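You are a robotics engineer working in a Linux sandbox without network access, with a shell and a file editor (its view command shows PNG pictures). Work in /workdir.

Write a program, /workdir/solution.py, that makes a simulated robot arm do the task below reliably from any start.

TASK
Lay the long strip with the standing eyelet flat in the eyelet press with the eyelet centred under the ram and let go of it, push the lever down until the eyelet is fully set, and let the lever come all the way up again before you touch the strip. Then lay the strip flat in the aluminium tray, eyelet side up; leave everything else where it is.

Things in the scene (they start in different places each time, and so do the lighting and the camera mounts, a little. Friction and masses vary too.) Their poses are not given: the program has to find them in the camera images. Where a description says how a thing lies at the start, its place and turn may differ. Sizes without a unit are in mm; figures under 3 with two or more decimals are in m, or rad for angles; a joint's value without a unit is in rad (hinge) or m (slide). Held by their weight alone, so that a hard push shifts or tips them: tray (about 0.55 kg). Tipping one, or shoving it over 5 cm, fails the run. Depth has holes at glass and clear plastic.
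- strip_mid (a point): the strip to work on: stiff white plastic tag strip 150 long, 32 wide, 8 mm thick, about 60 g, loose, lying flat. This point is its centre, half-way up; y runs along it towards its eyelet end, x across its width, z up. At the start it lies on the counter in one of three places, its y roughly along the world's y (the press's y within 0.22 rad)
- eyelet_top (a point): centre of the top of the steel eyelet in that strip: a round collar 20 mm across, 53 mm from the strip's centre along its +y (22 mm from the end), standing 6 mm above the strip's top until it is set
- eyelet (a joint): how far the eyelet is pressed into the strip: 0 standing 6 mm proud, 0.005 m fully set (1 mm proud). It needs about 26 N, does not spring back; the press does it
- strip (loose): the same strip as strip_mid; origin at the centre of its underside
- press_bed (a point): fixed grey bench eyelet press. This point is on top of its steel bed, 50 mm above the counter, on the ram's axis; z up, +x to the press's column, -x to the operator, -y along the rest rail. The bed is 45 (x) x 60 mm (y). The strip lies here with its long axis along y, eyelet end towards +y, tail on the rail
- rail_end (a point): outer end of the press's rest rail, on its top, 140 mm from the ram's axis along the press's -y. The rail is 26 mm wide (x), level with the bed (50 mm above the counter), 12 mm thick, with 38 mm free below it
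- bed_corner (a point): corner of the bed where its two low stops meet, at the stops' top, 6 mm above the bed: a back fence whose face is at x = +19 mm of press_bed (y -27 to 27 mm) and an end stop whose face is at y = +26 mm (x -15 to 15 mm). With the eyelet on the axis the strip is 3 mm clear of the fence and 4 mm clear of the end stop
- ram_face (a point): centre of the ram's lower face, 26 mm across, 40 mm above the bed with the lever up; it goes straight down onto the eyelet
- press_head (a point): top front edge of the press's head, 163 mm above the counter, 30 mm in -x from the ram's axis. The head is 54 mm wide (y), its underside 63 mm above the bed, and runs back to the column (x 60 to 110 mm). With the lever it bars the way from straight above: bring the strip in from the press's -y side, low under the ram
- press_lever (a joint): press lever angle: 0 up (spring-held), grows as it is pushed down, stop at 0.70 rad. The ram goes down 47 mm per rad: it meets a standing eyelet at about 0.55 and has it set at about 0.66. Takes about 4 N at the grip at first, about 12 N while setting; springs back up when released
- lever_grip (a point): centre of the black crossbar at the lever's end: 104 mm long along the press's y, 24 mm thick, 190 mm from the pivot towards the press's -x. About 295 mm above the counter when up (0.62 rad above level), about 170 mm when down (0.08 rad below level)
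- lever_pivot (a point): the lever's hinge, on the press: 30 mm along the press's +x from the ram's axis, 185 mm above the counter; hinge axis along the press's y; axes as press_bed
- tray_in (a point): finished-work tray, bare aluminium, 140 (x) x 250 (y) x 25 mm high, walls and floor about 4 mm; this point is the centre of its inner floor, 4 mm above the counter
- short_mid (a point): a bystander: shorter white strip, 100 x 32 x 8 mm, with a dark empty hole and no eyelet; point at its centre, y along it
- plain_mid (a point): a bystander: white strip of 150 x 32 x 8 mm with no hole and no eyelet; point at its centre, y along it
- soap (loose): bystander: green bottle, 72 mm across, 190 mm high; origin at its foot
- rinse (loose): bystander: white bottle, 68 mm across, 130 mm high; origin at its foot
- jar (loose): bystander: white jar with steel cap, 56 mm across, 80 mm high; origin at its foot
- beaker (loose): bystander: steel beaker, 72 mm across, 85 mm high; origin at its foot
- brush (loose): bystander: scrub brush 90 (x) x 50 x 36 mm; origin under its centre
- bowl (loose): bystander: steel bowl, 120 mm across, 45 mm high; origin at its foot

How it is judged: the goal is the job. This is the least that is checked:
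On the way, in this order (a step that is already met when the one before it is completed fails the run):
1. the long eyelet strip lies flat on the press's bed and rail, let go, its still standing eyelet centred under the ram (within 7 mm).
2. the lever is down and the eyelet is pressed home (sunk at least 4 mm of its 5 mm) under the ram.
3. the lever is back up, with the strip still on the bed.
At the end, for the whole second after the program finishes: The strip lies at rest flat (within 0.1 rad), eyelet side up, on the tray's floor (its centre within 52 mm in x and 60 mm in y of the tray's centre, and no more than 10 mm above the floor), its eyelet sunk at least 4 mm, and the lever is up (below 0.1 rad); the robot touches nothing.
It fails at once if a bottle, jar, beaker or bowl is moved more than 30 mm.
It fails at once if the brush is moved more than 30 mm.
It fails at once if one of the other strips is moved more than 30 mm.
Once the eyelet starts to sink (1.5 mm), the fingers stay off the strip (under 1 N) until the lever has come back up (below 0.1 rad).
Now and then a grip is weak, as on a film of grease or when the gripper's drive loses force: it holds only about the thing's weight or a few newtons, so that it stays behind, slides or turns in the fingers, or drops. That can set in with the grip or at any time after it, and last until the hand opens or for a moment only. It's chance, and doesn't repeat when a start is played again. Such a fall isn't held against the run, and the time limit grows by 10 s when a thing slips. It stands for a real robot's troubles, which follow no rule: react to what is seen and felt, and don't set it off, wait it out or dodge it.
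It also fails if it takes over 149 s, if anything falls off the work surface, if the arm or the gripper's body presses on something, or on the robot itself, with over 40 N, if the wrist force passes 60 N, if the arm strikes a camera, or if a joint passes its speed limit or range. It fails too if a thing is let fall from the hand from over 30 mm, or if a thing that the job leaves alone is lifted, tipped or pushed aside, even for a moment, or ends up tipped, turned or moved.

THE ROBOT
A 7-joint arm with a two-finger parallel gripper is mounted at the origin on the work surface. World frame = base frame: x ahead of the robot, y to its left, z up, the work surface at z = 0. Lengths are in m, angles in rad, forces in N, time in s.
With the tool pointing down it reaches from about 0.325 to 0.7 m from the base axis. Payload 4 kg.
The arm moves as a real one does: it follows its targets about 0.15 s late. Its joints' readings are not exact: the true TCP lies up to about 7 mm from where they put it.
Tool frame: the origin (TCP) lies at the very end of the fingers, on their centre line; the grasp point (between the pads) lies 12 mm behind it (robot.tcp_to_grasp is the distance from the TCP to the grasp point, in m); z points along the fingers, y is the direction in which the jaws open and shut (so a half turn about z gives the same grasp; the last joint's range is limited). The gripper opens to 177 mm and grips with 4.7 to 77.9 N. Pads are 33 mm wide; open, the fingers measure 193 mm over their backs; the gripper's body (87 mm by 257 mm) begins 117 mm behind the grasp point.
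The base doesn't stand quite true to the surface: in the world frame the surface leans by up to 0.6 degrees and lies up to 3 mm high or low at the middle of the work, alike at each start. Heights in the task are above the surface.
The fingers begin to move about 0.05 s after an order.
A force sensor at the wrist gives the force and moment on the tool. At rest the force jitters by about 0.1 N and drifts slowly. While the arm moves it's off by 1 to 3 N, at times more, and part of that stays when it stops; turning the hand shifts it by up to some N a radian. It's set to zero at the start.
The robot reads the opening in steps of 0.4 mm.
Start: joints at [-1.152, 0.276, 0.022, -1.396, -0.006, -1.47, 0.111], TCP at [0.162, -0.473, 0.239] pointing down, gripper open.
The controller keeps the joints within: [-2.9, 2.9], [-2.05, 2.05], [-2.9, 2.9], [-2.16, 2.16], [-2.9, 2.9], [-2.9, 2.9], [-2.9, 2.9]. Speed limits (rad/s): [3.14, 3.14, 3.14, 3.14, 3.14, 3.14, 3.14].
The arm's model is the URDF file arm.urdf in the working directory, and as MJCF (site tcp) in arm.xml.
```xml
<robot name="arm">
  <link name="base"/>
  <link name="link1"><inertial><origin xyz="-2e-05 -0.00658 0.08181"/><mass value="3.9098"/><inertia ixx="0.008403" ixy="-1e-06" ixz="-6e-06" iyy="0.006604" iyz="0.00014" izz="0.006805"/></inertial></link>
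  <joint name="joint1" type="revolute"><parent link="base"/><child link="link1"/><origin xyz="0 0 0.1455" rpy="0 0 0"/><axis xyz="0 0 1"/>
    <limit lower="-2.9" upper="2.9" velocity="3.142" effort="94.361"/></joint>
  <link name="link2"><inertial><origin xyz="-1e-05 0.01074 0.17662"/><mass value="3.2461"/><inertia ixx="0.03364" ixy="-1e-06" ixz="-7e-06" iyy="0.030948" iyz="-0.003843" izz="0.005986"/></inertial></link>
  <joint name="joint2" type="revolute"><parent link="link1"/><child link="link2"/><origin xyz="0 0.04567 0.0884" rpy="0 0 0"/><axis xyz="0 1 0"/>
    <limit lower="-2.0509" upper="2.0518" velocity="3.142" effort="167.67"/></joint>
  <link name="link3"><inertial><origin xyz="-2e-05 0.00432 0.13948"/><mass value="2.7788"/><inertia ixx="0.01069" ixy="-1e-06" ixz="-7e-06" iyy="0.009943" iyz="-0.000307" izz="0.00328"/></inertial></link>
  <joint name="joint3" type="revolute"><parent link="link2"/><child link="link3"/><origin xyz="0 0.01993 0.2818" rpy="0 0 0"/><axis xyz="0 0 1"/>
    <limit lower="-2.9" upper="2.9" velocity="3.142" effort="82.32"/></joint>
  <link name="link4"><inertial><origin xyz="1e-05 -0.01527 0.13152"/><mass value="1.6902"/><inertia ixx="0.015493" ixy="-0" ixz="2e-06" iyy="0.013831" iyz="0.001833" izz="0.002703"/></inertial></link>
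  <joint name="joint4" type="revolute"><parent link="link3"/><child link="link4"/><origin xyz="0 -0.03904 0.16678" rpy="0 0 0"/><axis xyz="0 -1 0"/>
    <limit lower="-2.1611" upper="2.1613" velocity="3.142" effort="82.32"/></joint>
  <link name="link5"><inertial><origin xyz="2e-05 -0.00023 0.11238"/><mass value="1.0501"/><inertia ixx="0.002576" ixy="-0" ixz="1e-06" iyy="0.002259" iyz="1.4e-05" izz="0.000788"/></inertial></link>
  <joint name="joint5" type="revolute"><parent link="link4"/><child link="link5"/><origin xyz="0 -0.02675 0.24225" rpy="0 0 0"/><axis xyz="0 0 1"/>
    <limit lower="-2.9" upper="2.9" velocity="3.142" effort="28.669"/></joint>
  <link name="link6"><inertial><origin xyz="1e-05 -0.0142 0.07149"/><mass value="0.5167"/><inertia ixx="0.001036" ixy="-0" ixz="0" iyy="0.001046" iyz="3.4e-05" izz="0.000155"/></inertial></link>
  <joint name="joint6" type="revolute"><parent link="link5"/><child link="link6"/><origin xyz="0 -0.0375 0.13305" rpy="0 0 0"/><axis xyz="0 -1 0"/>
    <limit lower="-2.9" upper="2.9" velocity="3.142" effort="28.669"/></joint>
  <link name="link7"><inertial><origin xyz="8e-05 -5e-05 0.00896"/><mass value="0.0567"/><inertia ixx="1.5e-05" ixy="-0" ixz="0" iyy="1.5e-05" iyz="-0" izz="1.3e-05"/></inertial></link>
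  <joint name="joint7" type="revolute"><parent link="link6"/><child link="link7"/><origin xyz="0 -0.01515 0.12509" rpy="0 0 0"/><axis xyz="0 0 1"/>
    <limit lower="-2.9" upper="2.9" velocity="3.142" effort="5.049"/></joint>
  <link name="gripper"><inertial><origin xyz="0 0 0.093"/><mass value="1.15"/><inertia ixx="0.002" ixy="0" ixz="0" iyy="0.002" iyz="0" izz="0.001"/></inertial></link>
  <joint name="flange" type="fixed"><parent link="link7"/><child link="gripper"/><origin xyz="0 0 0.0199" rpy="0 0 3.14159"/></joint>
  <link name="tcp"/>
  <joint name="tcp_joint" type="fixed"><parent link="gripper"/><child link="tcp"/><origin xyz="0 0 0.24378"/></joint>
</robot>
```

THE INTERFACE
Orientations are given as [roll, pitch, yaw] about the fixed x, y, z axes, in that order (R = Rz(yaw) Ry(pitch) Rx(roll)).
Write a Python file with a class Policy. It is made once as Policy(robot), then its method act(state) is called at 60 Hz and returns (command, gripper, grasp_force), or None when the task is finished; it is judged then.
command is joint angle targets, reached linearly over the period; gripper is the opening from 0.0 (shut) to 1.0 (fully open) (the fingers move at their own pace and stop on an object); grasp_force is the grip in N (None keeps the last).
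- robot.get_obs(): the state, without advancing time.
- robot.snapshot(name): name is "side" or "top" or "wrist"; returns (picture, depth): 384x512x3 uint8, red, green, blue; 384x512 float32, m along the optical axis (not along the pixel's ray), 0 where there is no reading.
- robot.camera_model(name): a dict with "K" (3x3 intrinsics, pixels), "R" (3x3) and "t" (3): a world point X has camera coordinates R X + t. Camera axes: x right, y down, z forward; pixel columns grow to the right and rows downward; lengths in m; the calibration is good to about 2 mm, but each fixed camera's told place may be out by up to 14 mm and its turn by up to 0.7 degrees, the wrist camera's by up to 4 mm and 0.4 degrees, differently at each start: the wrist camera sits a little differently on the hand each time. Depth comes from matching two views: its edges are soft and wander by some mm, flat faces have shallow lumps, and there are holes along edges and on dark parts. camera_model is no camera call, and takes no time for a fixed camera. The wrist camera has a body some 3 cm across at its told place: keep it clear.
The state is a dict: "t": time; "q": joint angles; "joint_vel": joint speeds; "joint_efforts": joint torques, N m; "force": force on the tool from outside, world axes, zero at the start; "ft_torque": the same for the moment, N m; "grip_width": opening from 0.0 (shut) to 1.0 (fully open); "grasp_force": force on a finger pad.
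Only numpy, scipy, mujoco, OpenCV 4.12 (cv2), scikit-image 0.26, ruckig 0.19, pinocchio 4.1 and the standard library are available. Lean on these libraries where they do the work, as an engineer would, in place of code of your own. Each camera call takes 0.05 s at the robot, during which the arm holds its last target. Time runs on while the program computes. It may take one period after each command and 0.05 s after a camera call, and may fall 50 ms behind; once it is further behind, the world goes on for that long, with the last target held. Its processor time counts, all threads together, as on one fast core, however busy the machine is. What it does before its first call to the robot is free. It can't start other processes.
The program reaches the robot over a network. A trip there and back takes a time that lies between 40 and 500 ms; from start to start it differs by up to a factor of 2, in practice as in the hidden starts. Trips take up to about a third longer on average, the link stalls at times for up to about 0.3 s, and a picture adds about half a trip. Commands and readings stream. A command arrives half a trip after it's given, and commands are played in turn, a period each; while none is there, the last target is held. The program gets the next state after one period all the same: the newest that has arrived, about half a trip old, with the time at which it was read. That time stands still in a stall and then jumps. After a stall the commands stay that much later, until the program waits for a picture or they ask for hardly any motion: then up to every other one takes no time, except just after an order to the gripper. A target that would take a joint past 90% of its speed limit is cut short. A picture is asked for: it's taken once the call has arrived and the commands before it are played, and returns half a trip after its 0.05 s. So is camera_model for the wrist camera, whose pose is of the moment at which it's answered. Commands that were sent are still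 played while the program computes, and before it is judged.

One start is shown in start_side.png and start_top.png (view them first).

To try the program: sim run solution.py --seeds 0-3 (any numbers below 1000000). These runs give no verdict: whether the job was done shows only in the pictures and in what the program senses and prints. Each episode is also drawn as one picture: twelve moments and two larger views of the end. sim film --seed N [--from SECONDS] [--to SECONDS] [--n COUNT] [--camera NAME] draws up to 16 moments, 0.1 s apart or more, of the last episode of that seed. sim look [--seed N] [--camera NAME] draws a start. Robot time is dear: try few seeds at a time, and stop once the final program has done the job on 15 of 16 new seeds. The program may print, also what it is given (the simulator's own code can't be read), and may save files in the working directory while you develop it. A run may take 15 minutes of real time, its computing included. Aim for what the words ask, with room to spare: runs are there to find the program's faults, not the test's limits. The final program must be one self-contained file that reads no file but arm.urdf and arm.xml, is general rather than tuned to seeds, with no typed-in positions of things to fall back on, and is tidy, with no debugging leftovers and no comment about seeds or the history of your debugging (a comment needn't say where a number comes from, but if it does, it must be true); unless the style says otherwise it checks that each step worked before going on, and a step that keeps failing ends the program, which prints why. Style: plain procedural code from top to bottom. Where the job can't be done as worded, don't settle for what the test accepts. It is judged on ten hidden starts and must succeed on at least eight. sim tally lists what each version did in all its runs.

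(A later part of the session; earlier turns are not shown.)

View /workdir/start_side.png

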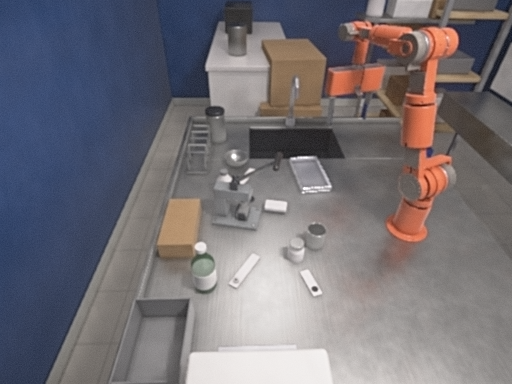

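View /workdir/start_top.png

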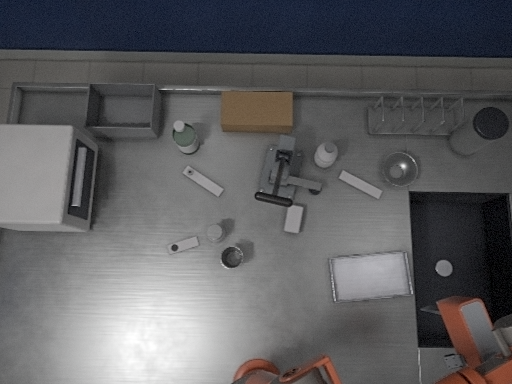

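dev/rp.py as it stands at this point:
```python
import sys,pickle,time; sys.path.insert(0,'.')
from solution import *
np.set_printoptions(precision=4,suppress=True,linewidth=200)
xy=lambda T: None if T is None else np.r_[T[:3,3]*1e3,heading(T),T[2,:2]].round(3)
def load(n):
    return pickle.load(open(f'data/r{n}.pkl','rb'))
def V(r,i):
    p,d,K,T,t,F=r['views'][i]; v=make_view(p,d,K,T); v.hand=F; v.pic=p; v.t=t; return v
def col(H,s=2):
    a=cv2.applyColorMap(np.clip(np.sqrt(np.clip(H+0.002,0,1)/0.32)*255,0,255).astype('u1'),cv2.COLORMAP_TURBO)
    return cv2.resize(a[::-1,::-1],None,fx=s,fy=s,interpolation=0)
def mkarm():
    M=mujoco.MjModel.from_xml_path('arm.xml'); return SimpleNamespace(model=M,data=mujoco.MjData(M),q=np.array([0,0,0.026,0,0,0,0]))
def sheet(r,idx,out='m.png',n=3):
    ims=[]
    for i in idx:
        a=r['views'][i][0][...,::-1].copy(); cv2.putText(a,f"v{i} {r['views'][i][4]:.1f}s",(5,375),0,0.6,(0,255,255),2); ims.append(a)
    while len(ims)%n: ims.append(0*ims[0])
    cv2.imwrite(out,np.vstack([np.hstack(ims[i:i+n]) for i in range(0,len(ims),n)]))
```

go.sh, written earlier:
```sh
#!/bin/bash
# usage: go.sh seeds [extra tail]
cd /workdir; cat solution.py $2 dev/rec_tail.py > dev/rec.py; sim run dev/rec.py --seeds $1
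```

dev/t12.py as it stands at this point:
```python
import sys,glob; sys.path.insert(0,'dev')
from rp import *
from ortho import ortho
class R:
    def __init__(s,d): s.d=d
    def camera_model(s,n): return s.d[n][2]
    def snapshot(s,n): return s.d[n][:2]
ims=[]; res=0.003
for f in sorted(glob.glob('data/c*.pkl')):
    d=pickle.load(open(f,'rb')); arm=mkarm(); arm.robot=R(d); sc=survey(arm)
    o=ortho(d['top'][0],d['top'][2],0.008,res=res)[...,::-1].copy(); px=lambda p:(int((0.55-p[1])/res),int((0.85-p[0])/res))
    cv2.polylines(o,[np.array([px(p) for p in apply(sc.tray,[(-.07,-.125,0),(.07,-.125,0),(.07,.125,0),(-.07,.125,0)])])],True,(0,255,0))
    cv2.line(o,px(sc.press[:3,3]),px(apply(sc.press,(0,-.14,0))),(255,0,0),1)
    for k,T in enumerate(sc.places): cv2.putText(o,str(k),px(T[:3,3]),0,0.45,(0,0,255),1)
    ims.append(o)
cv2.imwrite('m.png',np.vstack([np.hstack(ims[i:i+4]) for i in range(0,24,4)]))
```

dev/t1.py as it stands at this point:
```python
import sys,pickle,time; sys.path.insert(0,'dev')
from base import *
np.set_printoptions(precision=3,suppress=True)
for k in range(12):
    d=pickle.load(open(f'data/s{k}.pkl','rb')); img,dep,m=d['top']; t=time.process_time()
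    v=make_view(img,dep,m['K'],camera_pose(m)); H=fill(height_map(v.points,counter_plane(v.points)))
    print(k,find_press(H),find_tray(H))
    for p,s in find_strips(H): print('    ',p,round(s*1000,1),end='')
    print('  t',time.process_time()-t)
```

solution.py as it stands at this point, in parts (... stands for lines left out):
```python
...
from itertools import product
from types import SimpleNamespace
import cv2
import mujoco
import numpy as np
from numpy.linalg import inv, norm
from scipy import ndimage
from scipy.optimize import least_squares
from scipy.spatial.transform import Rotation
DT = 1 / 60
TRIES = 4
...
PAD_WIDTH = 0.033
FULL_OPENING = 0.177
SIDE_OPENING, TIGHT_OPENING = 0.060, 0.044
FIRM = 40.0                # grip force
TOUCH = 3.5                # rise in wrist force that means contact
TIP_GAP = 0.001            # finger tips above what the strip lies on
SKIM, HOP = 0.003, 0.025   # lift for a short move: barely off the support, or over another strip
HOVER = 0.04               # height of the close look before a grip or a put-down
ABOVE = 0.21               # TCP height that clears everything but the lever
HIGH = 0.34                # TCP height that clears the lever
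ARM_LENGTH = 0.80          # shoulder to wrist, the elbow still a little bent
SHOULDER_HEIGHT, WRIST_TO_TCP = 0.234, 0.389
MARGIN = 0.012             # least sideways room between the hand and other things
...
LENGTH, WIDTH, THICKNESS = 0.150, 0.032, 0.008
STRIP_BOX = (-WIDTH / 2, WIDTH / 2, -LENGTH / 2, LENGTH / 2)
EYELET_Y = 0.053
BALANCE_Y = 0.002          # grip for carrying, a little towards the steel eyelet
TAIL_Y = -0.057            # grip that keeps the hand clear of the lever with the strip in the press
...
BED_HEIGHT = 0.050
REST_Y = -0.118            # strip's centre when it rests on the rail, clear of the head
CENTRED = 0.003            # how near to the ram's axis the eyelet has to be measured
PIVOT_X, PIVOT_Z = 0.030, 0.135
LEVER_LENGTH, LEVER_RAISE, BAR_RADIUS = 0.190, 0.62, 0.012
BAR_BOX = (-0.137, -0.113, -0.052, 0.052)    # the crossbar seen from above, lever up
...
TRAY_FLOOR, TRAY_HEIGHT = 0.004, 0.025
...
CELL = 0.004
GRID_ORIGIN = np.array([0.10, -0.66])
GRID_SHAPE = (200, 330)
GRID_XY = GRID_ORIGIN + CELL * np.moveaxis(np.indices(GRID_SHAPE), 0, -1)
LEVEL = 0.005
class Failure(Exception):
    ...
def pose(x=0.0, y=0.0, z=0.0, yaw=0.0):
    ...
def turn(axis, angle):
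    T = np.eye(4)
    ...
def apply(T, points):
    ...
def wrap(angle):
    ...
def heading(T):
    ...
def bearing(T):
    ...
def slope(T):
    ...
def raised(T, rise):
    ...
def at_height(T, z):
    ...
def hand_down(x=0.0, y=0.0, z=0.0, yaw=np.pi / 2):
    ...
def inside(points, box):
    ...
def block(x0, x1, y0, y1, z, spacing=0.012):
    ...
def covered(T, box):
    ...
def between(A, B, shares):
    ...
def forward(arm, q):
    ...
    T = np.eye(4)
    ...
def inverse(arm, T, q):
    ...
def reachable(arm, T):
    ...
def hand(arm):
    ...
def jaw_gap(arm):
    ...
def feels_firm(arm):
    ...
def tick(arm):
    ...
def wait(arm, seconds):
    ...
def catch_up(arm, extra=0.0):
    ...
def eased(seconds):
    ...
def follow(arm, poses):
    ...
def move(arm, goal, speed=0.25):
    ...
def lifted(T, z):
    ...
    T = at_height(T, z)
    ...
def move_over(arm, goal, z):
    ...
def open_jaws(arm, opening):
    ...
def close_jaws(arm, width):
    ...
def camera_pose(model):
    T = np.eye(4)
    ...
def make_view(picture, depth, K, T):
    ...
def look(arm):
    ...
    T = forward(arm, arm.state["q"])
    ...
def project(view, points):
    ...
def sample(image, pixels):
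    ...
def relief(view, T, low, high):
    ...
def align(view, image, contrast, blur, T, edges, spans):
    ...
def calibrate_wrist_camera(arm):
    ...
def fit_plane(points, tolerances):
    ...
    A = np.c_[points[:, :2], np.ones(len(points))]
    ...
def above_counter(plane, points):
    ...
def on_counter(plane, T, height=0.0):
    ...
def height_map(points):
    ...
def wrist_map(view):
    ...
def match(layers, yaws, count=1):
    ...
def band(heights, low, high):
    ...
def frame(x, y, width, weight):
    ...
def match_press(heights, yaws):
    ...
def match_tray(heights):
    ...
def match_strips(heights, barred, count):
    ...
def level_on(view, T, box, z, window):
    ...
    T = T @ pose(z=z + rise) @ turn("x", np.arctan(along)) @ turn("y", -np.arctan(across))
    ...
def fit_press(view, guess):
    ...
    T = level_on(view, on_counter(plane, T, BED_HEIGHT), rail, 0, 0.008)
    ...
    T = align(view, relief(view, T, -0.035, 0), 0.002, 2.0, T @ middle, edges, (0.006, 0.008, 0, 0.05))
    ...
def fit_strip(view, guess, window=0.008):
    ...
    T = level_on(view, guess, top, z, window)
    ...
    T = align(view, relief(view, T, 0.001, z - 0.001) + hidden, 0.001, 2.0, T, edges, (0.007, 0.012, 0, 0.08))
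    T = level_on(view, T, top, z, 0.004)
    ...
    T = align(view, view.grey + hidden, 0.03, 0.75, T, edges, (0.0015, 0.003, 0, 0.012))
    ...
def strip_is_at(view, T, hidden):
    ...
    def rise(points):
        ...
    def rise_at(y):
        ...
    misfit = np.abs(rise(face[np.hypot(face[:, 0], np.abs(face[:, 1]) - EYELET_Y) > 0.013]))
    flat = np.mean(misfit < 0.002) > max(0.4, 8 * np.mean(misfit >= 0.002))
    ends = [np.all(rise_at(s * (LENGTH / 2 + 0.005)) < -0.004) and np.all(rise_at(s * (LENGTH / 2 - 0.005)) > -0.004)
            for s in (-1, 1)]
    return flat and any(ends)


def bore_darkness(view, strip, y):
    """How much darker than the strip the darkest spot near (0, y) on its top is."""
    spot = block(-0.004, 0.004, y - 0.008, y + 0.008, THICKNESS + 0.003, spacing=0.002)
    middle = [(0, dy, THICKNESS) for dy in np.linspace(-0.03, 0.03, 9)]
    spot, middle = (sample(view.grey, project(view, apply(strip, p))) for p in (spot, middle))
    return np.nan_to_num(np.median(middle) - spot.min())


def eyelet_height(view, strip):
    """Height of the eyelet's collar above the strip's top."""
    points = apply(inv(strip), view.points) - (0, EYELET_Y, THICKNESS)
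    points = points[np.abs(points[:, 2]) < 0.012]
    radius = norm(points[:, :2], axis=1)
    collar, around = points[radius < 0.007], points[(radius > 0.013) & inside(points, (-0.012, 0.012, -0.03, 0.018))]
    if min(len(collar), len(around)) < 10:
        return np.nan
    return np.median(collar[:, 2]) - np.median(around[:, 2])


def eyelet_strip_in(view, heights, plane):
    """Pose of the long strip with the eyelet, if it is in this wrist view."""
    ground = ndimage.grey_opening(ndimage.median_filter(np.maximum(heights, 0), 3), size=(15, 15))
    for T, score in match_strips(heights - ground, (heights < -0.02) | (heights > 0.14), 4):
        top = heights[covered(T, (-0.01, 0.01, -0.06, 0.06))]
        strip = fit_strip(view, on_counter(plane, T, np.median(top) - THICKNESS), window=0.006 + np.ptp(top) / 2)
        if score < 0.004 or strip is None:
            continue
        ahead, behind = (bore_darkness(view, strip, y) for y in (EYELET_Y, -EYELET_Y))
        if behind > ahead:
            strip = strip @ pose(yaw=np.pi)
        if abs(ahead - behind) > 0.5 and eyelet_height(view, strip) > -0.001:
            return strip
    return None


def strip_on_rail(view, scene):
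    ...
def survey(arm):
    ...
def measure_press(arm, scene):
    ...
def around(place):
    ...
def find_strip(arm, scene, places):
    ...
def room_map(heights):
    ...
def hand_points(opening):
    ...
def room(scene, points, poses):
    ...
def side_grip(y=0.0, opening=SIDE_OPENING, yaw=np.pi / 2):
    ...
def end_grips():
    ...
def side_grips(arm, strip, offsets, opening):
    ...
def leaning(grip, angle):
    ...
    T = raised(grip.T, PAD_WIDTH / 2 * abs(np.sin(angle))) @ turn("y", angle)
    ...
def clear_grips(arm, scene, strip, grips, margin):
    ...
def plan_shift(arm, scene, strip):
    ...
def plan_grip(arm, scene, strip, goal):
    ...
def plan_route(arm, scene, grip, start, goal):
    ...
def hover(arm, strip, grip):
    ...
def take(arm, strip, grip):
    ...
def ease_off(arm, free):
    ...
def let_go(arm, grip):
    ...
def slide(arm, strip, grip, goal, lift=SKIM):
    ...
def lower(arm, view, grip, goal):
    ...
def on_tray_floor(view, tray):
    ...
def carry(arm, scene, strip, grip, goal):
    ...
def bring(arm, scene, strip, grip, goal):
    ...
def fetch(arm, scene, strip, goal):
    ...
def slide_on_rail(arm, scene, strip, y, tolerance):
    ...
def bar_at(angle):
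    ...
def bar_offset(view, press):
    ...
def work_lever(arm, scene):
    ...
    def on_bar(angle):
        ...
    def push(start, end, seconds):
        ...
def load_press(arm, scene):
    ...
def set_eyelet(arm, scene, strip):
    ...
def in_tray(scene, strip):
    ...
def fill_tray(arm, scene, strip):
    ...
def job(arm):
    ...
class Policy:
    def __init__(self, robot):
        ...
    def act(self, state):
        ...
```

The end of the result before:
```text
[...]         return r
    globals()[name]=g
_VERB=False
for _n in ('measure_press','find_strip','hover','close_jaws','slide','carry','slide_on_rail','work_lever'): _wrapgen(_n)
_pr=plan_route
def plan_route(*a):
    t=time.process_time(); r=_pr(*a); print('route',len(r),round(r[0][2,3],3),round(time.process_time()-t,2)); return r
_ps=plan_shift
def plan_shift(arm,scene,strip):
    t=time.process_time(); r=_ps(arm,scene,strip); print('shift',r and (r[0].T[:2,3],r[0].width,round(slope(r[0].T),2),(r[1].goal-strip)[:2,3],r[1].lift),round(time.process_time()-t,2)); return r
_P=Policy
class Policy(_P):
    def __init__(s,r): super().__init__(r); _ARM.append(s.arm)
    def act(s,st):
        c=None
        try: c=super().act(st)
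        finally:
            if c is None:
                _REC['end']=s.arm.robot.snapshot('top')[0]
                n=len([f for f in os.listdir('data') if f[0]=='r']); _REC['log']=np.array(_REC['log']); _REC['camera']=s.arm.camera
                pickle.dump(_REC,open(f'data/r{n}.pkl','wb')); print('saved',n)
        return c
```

```bash
cd /workdir && cat dev/stop.py; cat > dev/stop2.py <<'E'

def fetch(arm, scene, strip, goal):
    _REC['sc']=scene; _REC['strip']=strip
    try: print(plan_grip(arm, scene, strip, goal))
    except Failure as f: print('plan', f)
    raise Failure('dev stop')
    yield
E
dev/go.sh 411 dev/stop2.py
```

```text

def work_lever(arm,scene):
    raise Failure('dev stop')
    yield
seed 411: ran (14.22 s, 1.4 s of it while the program computed)
  peaks (forces smoothed over 0.04 s; joint_speed as a share of its limit): {'wrist_N': 1.94, 'joint_speed': 0.52}
  printed:
    [6.4-11.7] v3 find_strip [678.142  24.218  14.888  -1.479  -0.     -0.009] 
    shift None 0.03
    plan there is no room to grip the strip
    stopped: dev stop
    saved 24
seed 411 drawn, picture: /workdir/pics/film_82_411.png
1 run
```

```bash
cd /workdir && cat > dev/t16.py <<'E'
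import sys; sys.path.insert(0,'dev')
from rp import *
r=load(24); sc=r['sc']; print(len(r['views']))
print('press',xy(sc.press),'tray',xy(sc.tray)); print([xy(p) for p in sc.places]); print(xy(r['strip']), sc.counter)
print(r['camera'])
v=V(r,3); print(xy(v.hand)); H,pl=wrist_map(v); print(pl)
a=col(H,2); b=col(sc.heights,2); c=col((sc.room[0]==0)*0.01+(sc.room[4]==0)*0.04+(sc.room[28]==0)*0.15,2)
sheet(r,[0,2,3],'m2.png')
cv2.imwrite('m.png',np.vstack([np.hstack([a,b]),np.hstack([c,0*c])]))
E
python3 dev/t16.py
```

View /workdir/m.png

View /workdir/m2.png

```text
4
press [647.925 -20.513  51.08    0.101  -0.     -0.008] tray [ 455.925 -304.513    4.       0.08     0.       0.   ]
[array([508.   , 272.   ,   4.24 ,  -0.051,   0.   ,   0.   ]), array([ 636.   , -264.   ,    2.706,    0.029,    0.   ,    0.   ]), array([584.   , 324.   ,   3.776,   0.029,   0.   ,   0.   ]), array([552.   , 320.   ,   3.993,   1.469,   0.   ,   0.   ])]
[678.142  24.218  14.888  -1.479  -0.     -0.009] [-0.0037 -0.0101  0.0057]
[[-0.0002 -0.9775 -0.2109  0.0736]
 [ 1.     -0.0003  0.      0.0007]
 [-0.0001 -0.2109  0.9775 -0.222 ]
 [ 0.      0.      0.      1.    ]]
[508.046 271.911 340.012   1.571  -0.      0.   ]
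[-0.0037 -0.0101  0.0057]
```

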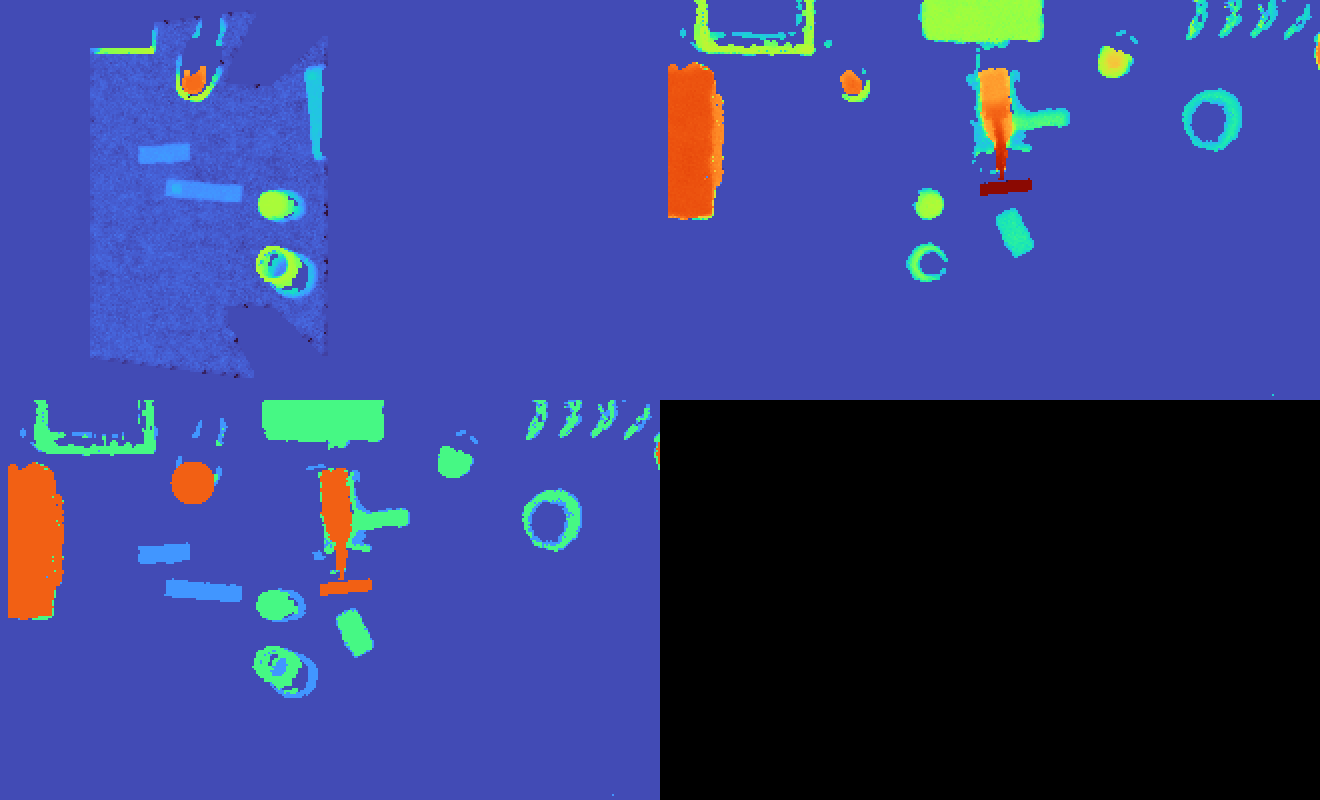

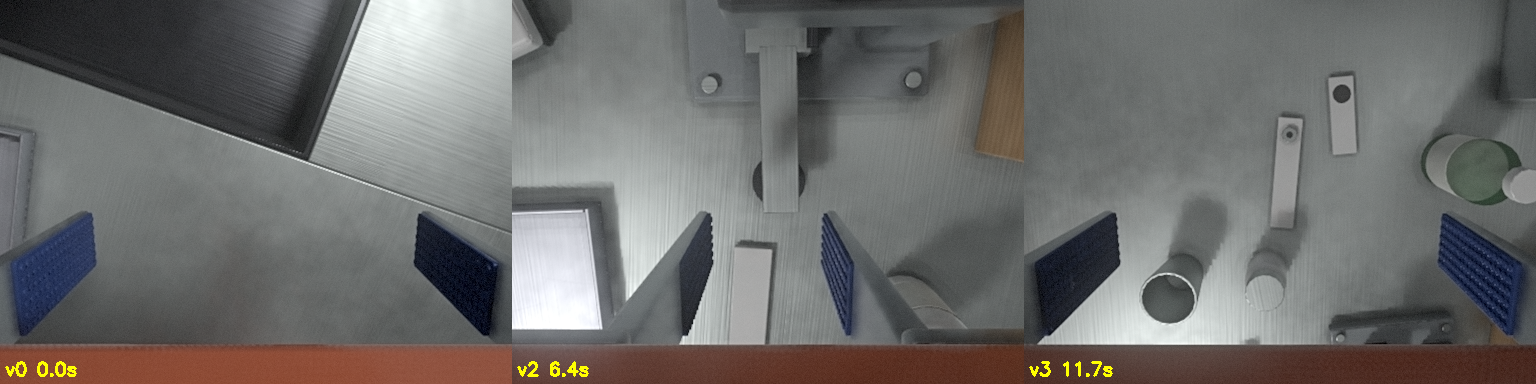

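```bash
cd /workdir && cat > dev/t17.py <<'E'
import sys; sys.path.insert(0,'dev')
from rp import *
def sides(view,strip):
    a=relief(view,strip,-1,1)-THICKNESS
    return [np.mean(band(np.abs(sample(a,project(view,apply(strip,block(x,x,-.06,.06,THICKNESS,0.006))))),0.004,0.1)) for x in(-.021,.021)]
def seen(view,strip):
    a=relief(view,strip,-1,1)-THICKNESS
    f=block(-0.012,0.012,-0.07,0.07,THICKNESS,spacing=0.004)
    return np.mean(np.abs(sample(a,project(view,apply(strip,f))))<0.009)
def ring(view,strip):
    a=np.linspace(0,2*np.pi,16,endpoint=False)
    spot=block(-0.004,0.004,EYELET_Y-0.008,EYELET_Y+0.008,THICKNESS+0.003,spacing=0.002)
    g=sample(view.grey,project(view,apply(strip,spot))); c=spot[np.nanargmin(g)] if np.isfinite(g).any() else spot[0]
    rr=sample(view.grey,project(view,apply(strip,np.c_[0.013*np.cos(a),EYELET_Y+0.013*np.sin(a),0*a+THICKNESS])))
    return np.percentile(rr,20)-np.nanmin(g)
for n in range(25):
    r=load(n)
    for i,x in enumerate(r['views']):
        if len(x)<6 or i<2 or abs(x[5][2,3]-0.34)>0.02 or abs(heading(x[5])-np.pi/2)>0.05: continue
        v=V(r,i); heights,plane=wrist_map(v)
        ground = ndimage.grey_opening(ndimage.median_filter(np.maximum(heights, 0), 3), size=(15, 15))
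        for k,(T, score) in enumerate(match_strips(heights - ground, (heights < -0.02) | (heights > 0.14), 4)):
            top = heights[covered(T, (-0.01, 0.01, -0.06, 0.06))]
            s = fit_strip(v, on_counter(plane, T, np.median(top) - THICKNESS), window=0.006 + np.ptp(top) / 2)
            if s is None: continue
            a,b=(bore_darkness(v,s,y) for y in (EYELET_Y,-EYELET_Y))
            if b>a: s=s@pose(yaw=np.pi)
            e=eyelet_height(v,s); ok=score>=0.004 and abs(a-b)>0.5 and e>-0.001
            print(n,i,k,'OK' if ok else '--',(s[:3,3]*1e3).round(0),'d',round(norm((s-v.hand)[:2,3]),3),'sc %.4f dark %.2f e %.1f'%(score,abs(a-b),e*1e3),'sides',np.round(sides(v,s),2),'seen %.2f ring %.2f'%(seen(v,s),ring(v,s)))
E
python3 dev/t17.py 2>&1 | grep -v Warn
```

```text
  return np.percentile(rr,20)-np.nanmin(g)
0 3 0 OK [383. 225.   3.] d 0.004 sc 0.0080 dark 1.22 e 6.0 sides [1. 1.] seen 1.00 ring 1.08
0 3 1 -- [515. 319.   2.] d 0.163 sc 0.0080 dark 0.14 e -0.1 sides [1. 1.] seen 1.00 ring 0.01
1 3 0 OK [383. 225.   3.] d 0.005 sc 0.0081 dark 1.21 e 6.0 sides [1. 1.] seen 1.00 ring 1.09
1 3 1 -- [515. 319.   2.] d 0.163 sc 0.0080 dark 0.14 e -0.1 sides [1. 1.] seen 1.00 ring 0.01
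2 3 0 OK [383. 225.   3.] d 0.005 sc 0.0079 dark 1.13 e 6.4 sides [1. 1.] seen 1.00 ring 0.98
2 3 1 -- [515. 319.   2.] d 0.163 sc 0.0078 dark 0.16 e -0.3 sides [1. 1.] seen 1.00 ring 0.02
3 3 0 OK [654. 232.   0.] d 0.074 sc 0.0078 dark 1.24 e 5.6 sides [1. 1.] seen 1.00 ring 1.04
3 3 1 -- [473. 242.   1.] d 0.116 sc 0.0074 dark 0.16 e 0.2 sides [1. 1.] seen 1.00 ring 0.01
3 5 0 OK [656. 172.   0.] d 0.058 sc 0.0080 dark 1.27 e 6.0 sides [1. 1.] seen 1.00 ring 1.07
3 5 1 -- [472. 241.   1.] d 0.152 sc 0.0077 dark 0.11 e 0.5 sides [1. 1.] seen 1.00 ring 0.02
3 16 0 OK [ 467. -359.    6.] d 0.013 sc 0.0077 dark 1.05 e 1.2 sides [1. 1.] seen 1.00 ring 1.05
4 3 0 OK [632. 279.   2.] d 0.072 sc 0.0081 dark 1.16 e 5.8 sides [1. 1.] seen 1.00 ring 1.06
4 3 1 -- [464. 298.   2.] d 0.108 sc 0.0078 dark 0.01 e 0.2 sides [1. 1.] seen 1.00 ring 0.00
4 5 0 OK [634. 367.   3.] d 0.112 sc 0.0083 dark 0.99 e 5.5 sides [1. 1.] seen 1.00 ring 0.88
4 5 1 -- [464. 298.   2.] d 0.073 sc 0.0077 dark 0.01 e -0.1 sides [1. 1.] seen 1.00 ring 0.01
4 16 1 OK [ 364. -361.    8.] d 0.001 sc 0.0077 dark 1.17 e 0.7 sides [1. 1.] seen 1.00 ring 1.22
5 3 0 OK [ 570. -200.    5.] d 0.007 sc 0.0082 dark 1.25 e 6.0 sides [1. 1.] seen 1.00 ring 1.01
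5 15 0 OK [ 343. -248.    9.] d 0.004 sc 0.0077 dark 1.20 e 1.2 sides [1. 1.] seen 1.00 ring 1.22
6 3 0 OK [520. 349.   5.] d 0.026 sc 0.0081 dark 0.81 e 6.1 sides [1. 1.] seen 1.00 ring 0.70
6 3 1 -- [603. 347.   5.] d 0.104 sc 0.0077 dark 0.01 e 0.1 sides [1. 1.] seen 1.00 ring 0.02
6 3 3 -- [582. 173.  18.] d 0.21 sc 0.0062 dark 0.06 e 0.9 sides [1.   0.59] seen 1.00 ring 0.03
6 14 0 OK [ 485. -215.   10.] d 0.002 sc 0.0079 dark 0.64 e 0.6 sides [1. 1.] seen 1.00 ring 0.75
7 3 0 OK [462. 188.   4.] d 0.005 sc 0.0080 dark 1.11 e 6.0 sides [1. 1.] seen 1.00 ring 0.99
7 5 0 OK [427. 269.   4.] d 0.003 sc 0.0077 dark 1.14 e 6.0 sides [1. 1.] seen 1.00 ring 1.01
7 5 1 -- [549. 389.   2.] d 0.169 sc 0.0076 dark 0.02 e 0.5 sides [1. 1.] seen 1.00 ring 0.01
7 16 0 OK [ 523. -371.    9.] d 0.022 sc 0.0077 dark 1.12 e 1.2 sides [1. 1.] seen 1.00 ring 1.15
8 3 0 OK [560. 387.   2.] d 0.062 sc 0.0083 dark 1.14 e 5.9 sides [1. 1.] seen 1.00 ring 0.92
8 14 0 OK [ 415. -300.    8.] d 0.003 sc 0.0078 dark 0.92 e 1.0 sides [1. 1.] seen 1.00 ring 0.93
8 14 2 -- [ 643. -307.    2.] d 0.225 sc 0.0067 dark 0.42 e 0.8 sides [1. 1.] seen 0.87 ring -0.02
9 3 0 OK [532. 264.   6.] d 0.004 sc 0.0081 dark 1.13 e 5.8 sides [1. 1.] seen 1.00 ring 1.03
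9 3 1 -- [658.  56.  18.] d 0.247 sc 0.0075 dark 0.02 e 1.1 sides [0. 1.] seen 0.76 ring 0.12
9 5 0 OK [524. 247.   6.] d 0.047 sc 0.0080 dark 1.11 e 5.1 sides [1. 1.] seen 1.00 ring 1.01
9 5 1 -- [661.  54.  18.] d 0.245 sc 0.0067 dark 0.10 e 2.1 sides [0.55 0.91] seen 0.99 ring 0.08
9 16 0 OK [ 464. -253.   10.] d 0.001 sc 0.0079 dark 1.20 e 1.2 sides [1. 1.] seen 1.00 ring 1.23
9 16 1 -- [ 596. -329.    6.] d 0.152 sc 0.0075 dark 0.04 e -0.3 sides [1. 1.] seen 1.00 ring 0.03
10 3 0 OK [505. 369.   4.] d 0.012 sc 0.0079 dark 1.22 e 6.4 sides [1. 1.] seen 1.00 ring 1.06
10 3 1 -- [600. 279.   4.] d 0.144 sc 0.0076 dark 0.07 e -0.6 sides [1. 1.] seen 1.00 ring 0.01
10 6 0 -- [679. -56.  19.] d 0.072 sc 0.0099 dark 0.29 e -0.7 sides [1. 1.] seen 1.00 ring 0.02
11 3 0 OK [504. 369.   4.] d 0.012 sc 0.0080 dark 1.11 e 6.6 sides [1. 1.] seen 1.00 ring 0.99
11 3 1 -- [600. 279.   4.] d 0.144 sc 0.0076 dark 0.07 e -0.2 sides [1. 1.] seen 1.00 ring 0.02
11 14 0 OK [ 450. -287.   22.] d 0.034 sc 0.0091 dark 1.02 e 1.6 sides [1. 1.] seen 1.00 ring 1.10
12 3 0 OK [474. 210.   4.] d 0.006 sc 0.0082 dark 1.35 e 5.7 sides [1. 1.] seen 1.00 ring 1.20
12 3 1 -- [583. 317.   3.] d 0.158 sc 0.0080 dark 0.03 e 0.4 sides [1. 1.] seen 1.00 ring 0.01
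12 6 0 -- [588. 109.  16.] d 0.279 sc 0.0067 dark 0.32 e 0.0 sides [0.91 0.45] seen 0.79 ring nan
13 3 0 OK [504. 369.   4.] d 0.012 sc 0.0076 dark 1.09 e 6.1 sides [1. 1.] seen 1.00 ring 0.95
13 3 1 -- [600. 279.   4.] d 0.144 sc 0.0075 dark 0.07 e -0.1 sides [1. 1.] seen 1.00 ring 0.03
13 14 0 OK [ 462. -284.   22.] d 0.044 sc 0.0083 dark 0.97 e 1.4 sides [1.   0.86] seen 1.00 ring 1.03
14 3 0 OK [505. 369.   4.] d 0.012 sc 0.0078 dark 1.16 e 6.2 sides [1. 1.] seen 1.00 ring 1.03
14 3 1 -- [600. 279.   4.] d 0.144 sc 0.0076 dark 0.09 e -0.3 sides [1. 1.] seen 1.00 ring 0.02
14 5 0 OK [ 375. -122.    6.] d 0.1 sc 0.0077 dark 1.06 e 5.6 sides [1. 1.] seen 1.00 ring 0.98
14 16 0 OK [ 457. -287.   22.] d 0.037 sc 0.0088 dark 0.94 e 1.4 sides [1. 1.] seen 1.00 ring 1.01
14 19 0 OK [ 419. -367.   10.] d 0.005 sc 0.0078 dark 0.99 e 0.7 sides [1. 1.] seen 1.00 ring 1.04
15 3 0 OK [ 565. -236.    4.] d 0.005 sc 0.0081 dark 1.51 e 6.5 sides [1. 1.] seen 1.00 ring 1.37
16 3 0 OK [ 565. -236.    4.] d 0.005 sc 0.0082 dark 1.31 e 6.4 sides [1. 1.] seen 1.00 ring 1.15
17 3 0 OK [658. 176.  -5.] d 0.056 sc 0.0079 dark 1.18 e 6.0 sides [1. 1.] seen 1.00 ring 1.09
17 3 1 -- [478. 295.  -5.] d 0.169 sc 0.0078 dark 0.06 e -0.2 sides [1. 1.] seen 1.00 ring 0.02
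17 14 0 OK [ 436. -232.    0.] d 0.002 sc 0.0080 dark 1.20 e 0.5 sides [1. 1.] seen 1.00 ring 1.19
17 14 1 -- [618. -60.   7.] d 0.25 sc 0.0072 dark 0.11 e -0.1 sides [0.23 1.  ] seen 0.78 ring 0.02
18 3 0 -- [579.  -9.  17.] d 0.219 sc 0.0084 dark 0.17 e 0.2 sides [0.41 1.  ] seen 1.00 ring 0.24
18 3 1 OK [639. 216.   4.] d 0.047 sc 0.0081 dark 0.92 e 6.0 sides [1. 1.] seen 1.00 ring 0.79
18 3 2 -- [494. 319.   4.] d 0.147 sc 0.0078 dark 0.01 e 0.2 sides [1. 1.] seen 1.00 ring 0.01
18 5 0 OK [605. 132.   4.] d 0.002 sc 0.0082 dark 0.91 e 6.6 sides [1. 1.] seen 1.00 ring 0.74
18 5 1 -- [494. 319.   4.] d 0.216 sc 0.0050 dark 0.00 e nan sides [0.55 0.59] seen 0.55 ring nan
18 16 0 OK [ 351. -238.   10.] d 0.002 sc 0.0077 dark 0.86 e 0.8 sides [1. 1.] seen 1.00 ring 0.87
19 3 0 OK [596. 295.   3.] d 0.037 sc 0.0078 dark 1.13 e 6.6 sides [1. 1.] seen 1.00 ring 1.06
19 5 1 OK [532. 358.   3.] d 0.013 sc 0.0078 dark 1.08 e 5.7 sides [1. 1.] seen 1.00 ring 0.91
19 16 0 OK [ 368. -332.    8.] d 0.003 sc 0.0080 dark 1.17 e 0.9 sides [1. 1.] seen 1.00 ring 1.17
19 16 1 -- [ 654. -265.    1.] d 0.291 sc 0.0078 dark 0.03 e 0.3 sides [1. 1.] seen 1.00 ring 0.01
20 3 0 OK [517. 306.   4.] d 0.015 sc 0.0079 dark 0.91 e 6.2 sides [1. 1.] seen 1.00 ring 0.74
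20 3 1 -- [582. 308.   4.] d 0.05 sc 0.0078 dark 0.02 e 0.1 sides [1. 1.] seen 1.00 ring 0.02
20 5 0 OK [490. 332.   4.] d 0.002 sc 0.0080 dark 1.04 e 5.8 sides [1. 1.] seen 1.00 ring 0.85
20 5 1 -- [582. 307.   4.] d 0.097 sc 0.0077 dark 0.01 e 0.7 sides [1. 1.] seen 1.00 ring 0.01
20 16 0 OK [ 524. -249.    9.] d 0.001 sc 0.0076 dark 0.84 e 0.8 sides [1. 1.] seen 1.00 ring 0.87
21 3 0 OK [438. 158.   5.] d 0.022 sc 0.0076 dark 1.07 e 6.4 sides [1. 1.] seen 1.00 ring 0.92
22 3 0 OK [438. 158.   5.] d 0.022 sc 0.0076 dark 1.05 e 6.2 sides [1. 1.] seen 1.00 ring 0.91
23 3 0 OK [438. 158.   5.] d 0.022 sc 0.0076 dark 1.07 e 6.5 sides [1. 1.] seen 1.00 ring 0.93
23 16 0 OK [ 382. -272.   10.] d 0.003 sc 0.0077 dark 1.02 e 0.9 sides [1. 1.] seen 1.00 ring 1.05
24 3 0 OK [678.  24.  15.] d 0.3 sc 0.0096 dark 0.51 e -0.3 sides [1.   0.18] seen 0.93 ring 0.18
24 3 1 OK [516. 251.   1.] d 0.022 sc 0.0079 dark 0.74 e 6.5 sides [1. 1.] seen 1.00 ring 0.77
```

```bash
cd /workdir && cp solution.py dev/v24.py && python3 - <<'E'
s=open('solution.py').read()
old=s[s.index('def bore_darkness'):s.index('def eyelet_height')]
new='''def bore_darkness(view, strip, y):
    """How much darker the darkest spot near (0, y) on the strip's top is than most of a ring round the collar."""
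    spot = block(-0.004, 0.004, y - 0.008, y + 0.008, THICKNESS + 0.003, spacing=0.002)
    ring = [(0.013 * np.cos(angle), y + 0.013 * np.sin(angle), THICKNESS) for angle in np.arange(16) * np.pi / 8]
    spot, ring = (sample(view.grey, project(view, apply(strip, p))) for p in (spot, ring))
    return np.nan_to_num(np.percentile(ring, 20) - spot.min())


'''
s=s.replace(old,new)
s=s.replace('''    """Pose of the long strip with the eyelet, if it is in this wrist view."""
''','''    """Pose of the long strip with the eyelet, if it is in this wrist view. Ridges nearest the hand are tried first."""
''')
s=s.replace('''    for T, score in match_strips(heights - ground, (heights < -0.02) | (heights > 0.14), 4):
''','''    ridges = match_strips(heights - ground, (heights < -0.02) | (heights > 0.14), 4)
    for T, score in sorted(ridges, key=lambda ridge: norm((ridge[0] - view.hand)[:2, 3])):
''')
s=s.replace("abs(ahead - behind) > 0.5 and","abs(ahead - behind) > 0.4 and")
open('solution.py','w').write(s)
E
awk 'length>120' solution.py; diff dev/v24.py solution.py
cat > dev/t18.py <<'E'
import sys,glob; sys.path.insert(0,'dev')
from rp import *
import v24, solution as S
class R:
    def __init__(s,d): s.d=d
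    def camera_model(s,n): return s.d[n][2]
    def snapshot(s,n): return s.d[n][:2]
fs=sorted(glob.glob('data/c*.pkl'))+[f'data/s{k}.pkl' for k in range(12)]
for k,f in enumerate(fs):
    d=pickle.load(open(f,'rb')); arm=mkarm(); arm.robot=R(d)
    a,b=v24.survey(arm),S.survey(arm)
    m=d['top'][2]; v=make_view(*d['top'][:2],m['K'],camera_pose(m))
    f_=lambda M,P:[round(float(max(M.bore_darkness(v,T,y) for y in(-.053,.053))),2) for T in P]
    print(k,'same' if np.allclose(a.places[0],b.places[0]) else 'DIFF',f_(v24,a.places),f_(S,a.places))
n=bad=0
for k in range(25):
    r=load(k)
    for i,x in enumerate(r['views']):
        if len(x)<6 or i<2 or abs(x[5][2,3]-0.34)>0.02 or abs(heading(x[5])-np.pi/2)>0.05: continue
        v=V(r,i); H,p=wrist_map(v); a,b=v24.eyelet_strip_in(v,H,p),S.eyelet_strip_in(v,H,p); n+=1
        if (a is None)!=(b is None) or (a is not None and not np.allclose(a,b,atol=1e-3)): print('diff',k,i,xy(a),xy(b))
print(n)
E
python3 dev/t18.py
```

```text
539c539
<     """How much darker than the strip the darkest spot near (0, y) on its top is."""
---
>     """How much darker the darkest spot near (0, y) on the strip's top is than most of a ring round the collar."""
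541,543c541,543
<     middle = [(0, dy, THICKNESS) for dy in np.linspace(-0.03, 0.03, 9)]
<     spot, middle = (sample(view.grey, project(view, apply(strip, p))) for p in (spot, middle))
<     return np.nan_to_num(np.median(middle) - spot.min())
---
>     ring = [(0.013 * np.cos(angle), y + 0.013 * np.sin(angle), THICKNESS) for angle in np.arange(16) * np.pi / 8]
>     spot, ring = (sample(view.grey, project(view, apply(strip, p))) for p in (spot, ring))
>     return np.nan_to_num(np.percentile(ring, 20) - spot.min())
558c558
<     """Pose of the long strip with the eyelet, if it is in this wrist view."""
---
>     """Pose of the long strip with the eyelet, if it is in this wrist view. Ridges nearest the hand are tried first."""
560c560,561
<     for T, score in match_strips(heights - ground, (heights < -0.02) | (heights > 0.14), 4):
---
>     ridges = match_strips(heights - ground, (heights < -0.02) | (heights > 0.14), 4)
>     for T, score in sorted(ridges, key=lambda ridge: norm((ridge[0] - view.hand)[:2, 3])):
568c569
<         if abs(ahead - behind) > 0.5 and eyelet_height(view, strip) > -0.001:
---
>         if abs(ahead - behind) > 0.4 and eyelet_height(view, strip) > -0.001:
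0 same [0.75, 0.46, 0.58, 0.9] [0.65, 0.19, 0.1, 0.52]
1 same [0.98, 0.67, 0.02, 0.78] [0.84, 0.3, 0.02, 0.22]
2 same [0.74, 0.03, 0.25, 0.11] [0.59, 0.02, 0.02, 0.02]
3 same [0.39, 0.02, 0.39, -0.01] [0.32, 0.01, 0.11, 0.01]
4 same [0.53, 0.38, 0.03, 0.66] [0.38, 0.05, 0.02, 0.47]
5 same [0.89, 0.02, 0.16, 0.18] [0.7, 0.01, 0.01, 0.01]
6 same [0.8, 0.02, 0.64, 1.06] [0.58, 0.01, 0.12, 0.62]
7 same [1.56, 0.02, 0.18, 1.11] [1.44, 0.01, -0.0, 1.25]
8 same [0.03, 1.2, 0.25, 0.31] [0.01, 0.96, 0.0, 0.0]
9 same [1.04, 0.06, 0.1, 0.01] [0.89, 0.02, 0.01, 0.01]
10 same [1.15, 0.02, 0.28, 0.12] [0.97, 0.01, 0.11, -0.05]
11 same [1.02, 0.33, 0.01, 0.02] [0.76, 0.03, 0.03, 0.01]
12 same [0.61, 0.38, 0.02, -0.05] [0.52, -0.01, 0.0, -0.01]
13 same [1.17, 0.21, 0.26, 0.15] [1.05, 0.03, -0.02, 0.05]
14 same [0.89, 0.02, 0.22, 0.18] [0.78, 0.02, 0.01, 0.04]
15 same [1.04, 0.23, 0.03, 0.1] [0.77, 0.0, 0.01, -0.1]
16 same [0.92, 0.04, 0.01, 0.04] [0.78, 0.0, 0.0, 0.02]
17 same [0.74, 0.29, 1.34, -0.01] [0.6, 0.04, 0.56, 0.02]
18 same [1.17, 0.03, 0.05, 0.17] [0.96, 0.02, 0.02, 0.05]
19 same [0.63, 0.03, 1.19, 0.26] [0.5, 0.01, 0.25, 0.12]
20 same [0.02, 1.33, 0.18, 0.32] [0.02, 0.99, -0.0, 0.01]
21 same [0.65, 0.07, 1.74, 1.17] [0.48, 0.0, 1.05, 0.19]
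22 same [0.47, 0.03, 0.14, 0.09] [0.19, -0.01, 0.01, 0.02]
23 same [0.86, 0.04, 0.13, 0.13] [0.74, 0.01, 0.01, 0.01]
24 same [1.0, 0.04, 1.35, 0.07] [0.86, 0.02, 0.29, 0.03]
25 same [0.03, 1.11, 0.2, 0.2] [0.02, 0.91, 0.01, 0.05]
26 same [0.53, 0.02, 0.43, 0.1] [0.41, 0.0, 0.08, -0.0]
27 same [0.73, 0.51, 0.01, 0.03] [0.64, 0.12, 0.01, 0.03]
28 same [1.27, 0.01, 0.35, 0.17] [0.89, 0.0, 0.0, 0.01]
29 same [0.97, 0.24, 0.02, 0.16] [0.77, 0.1, -0.0, 0.07]
30 same [0.97, 0.02, 0.22, 0.67] [0.74, 0.01, 0.02, 0.79]
31 same [1.19, 0.15, 0.31, 0.9] [0.96, 0.02, 0.02, 0.93]
32 same [1.21, 0.26, 0.04, 0.08] [0.91, -0.03, 0.03, 0.03]
33 same [1.0, 0.02, 1.16, 0.8] [0.88, 0.0, 0.35, 0.87]
34 same [0.99, 1.17, 0.01, 0.24] [0.69, 0.25, 0.01, 0.02]
35 same [0.96, 0.08, 1.39, -0.01] [0.7, 0.01, 0.96, 0.01]
diff 24 3 [678.142  24.218  14.888  -1.479  -0.     -0.009] [516.368 251.35    1.091  -0.079  -0.     -0.015]
53
```

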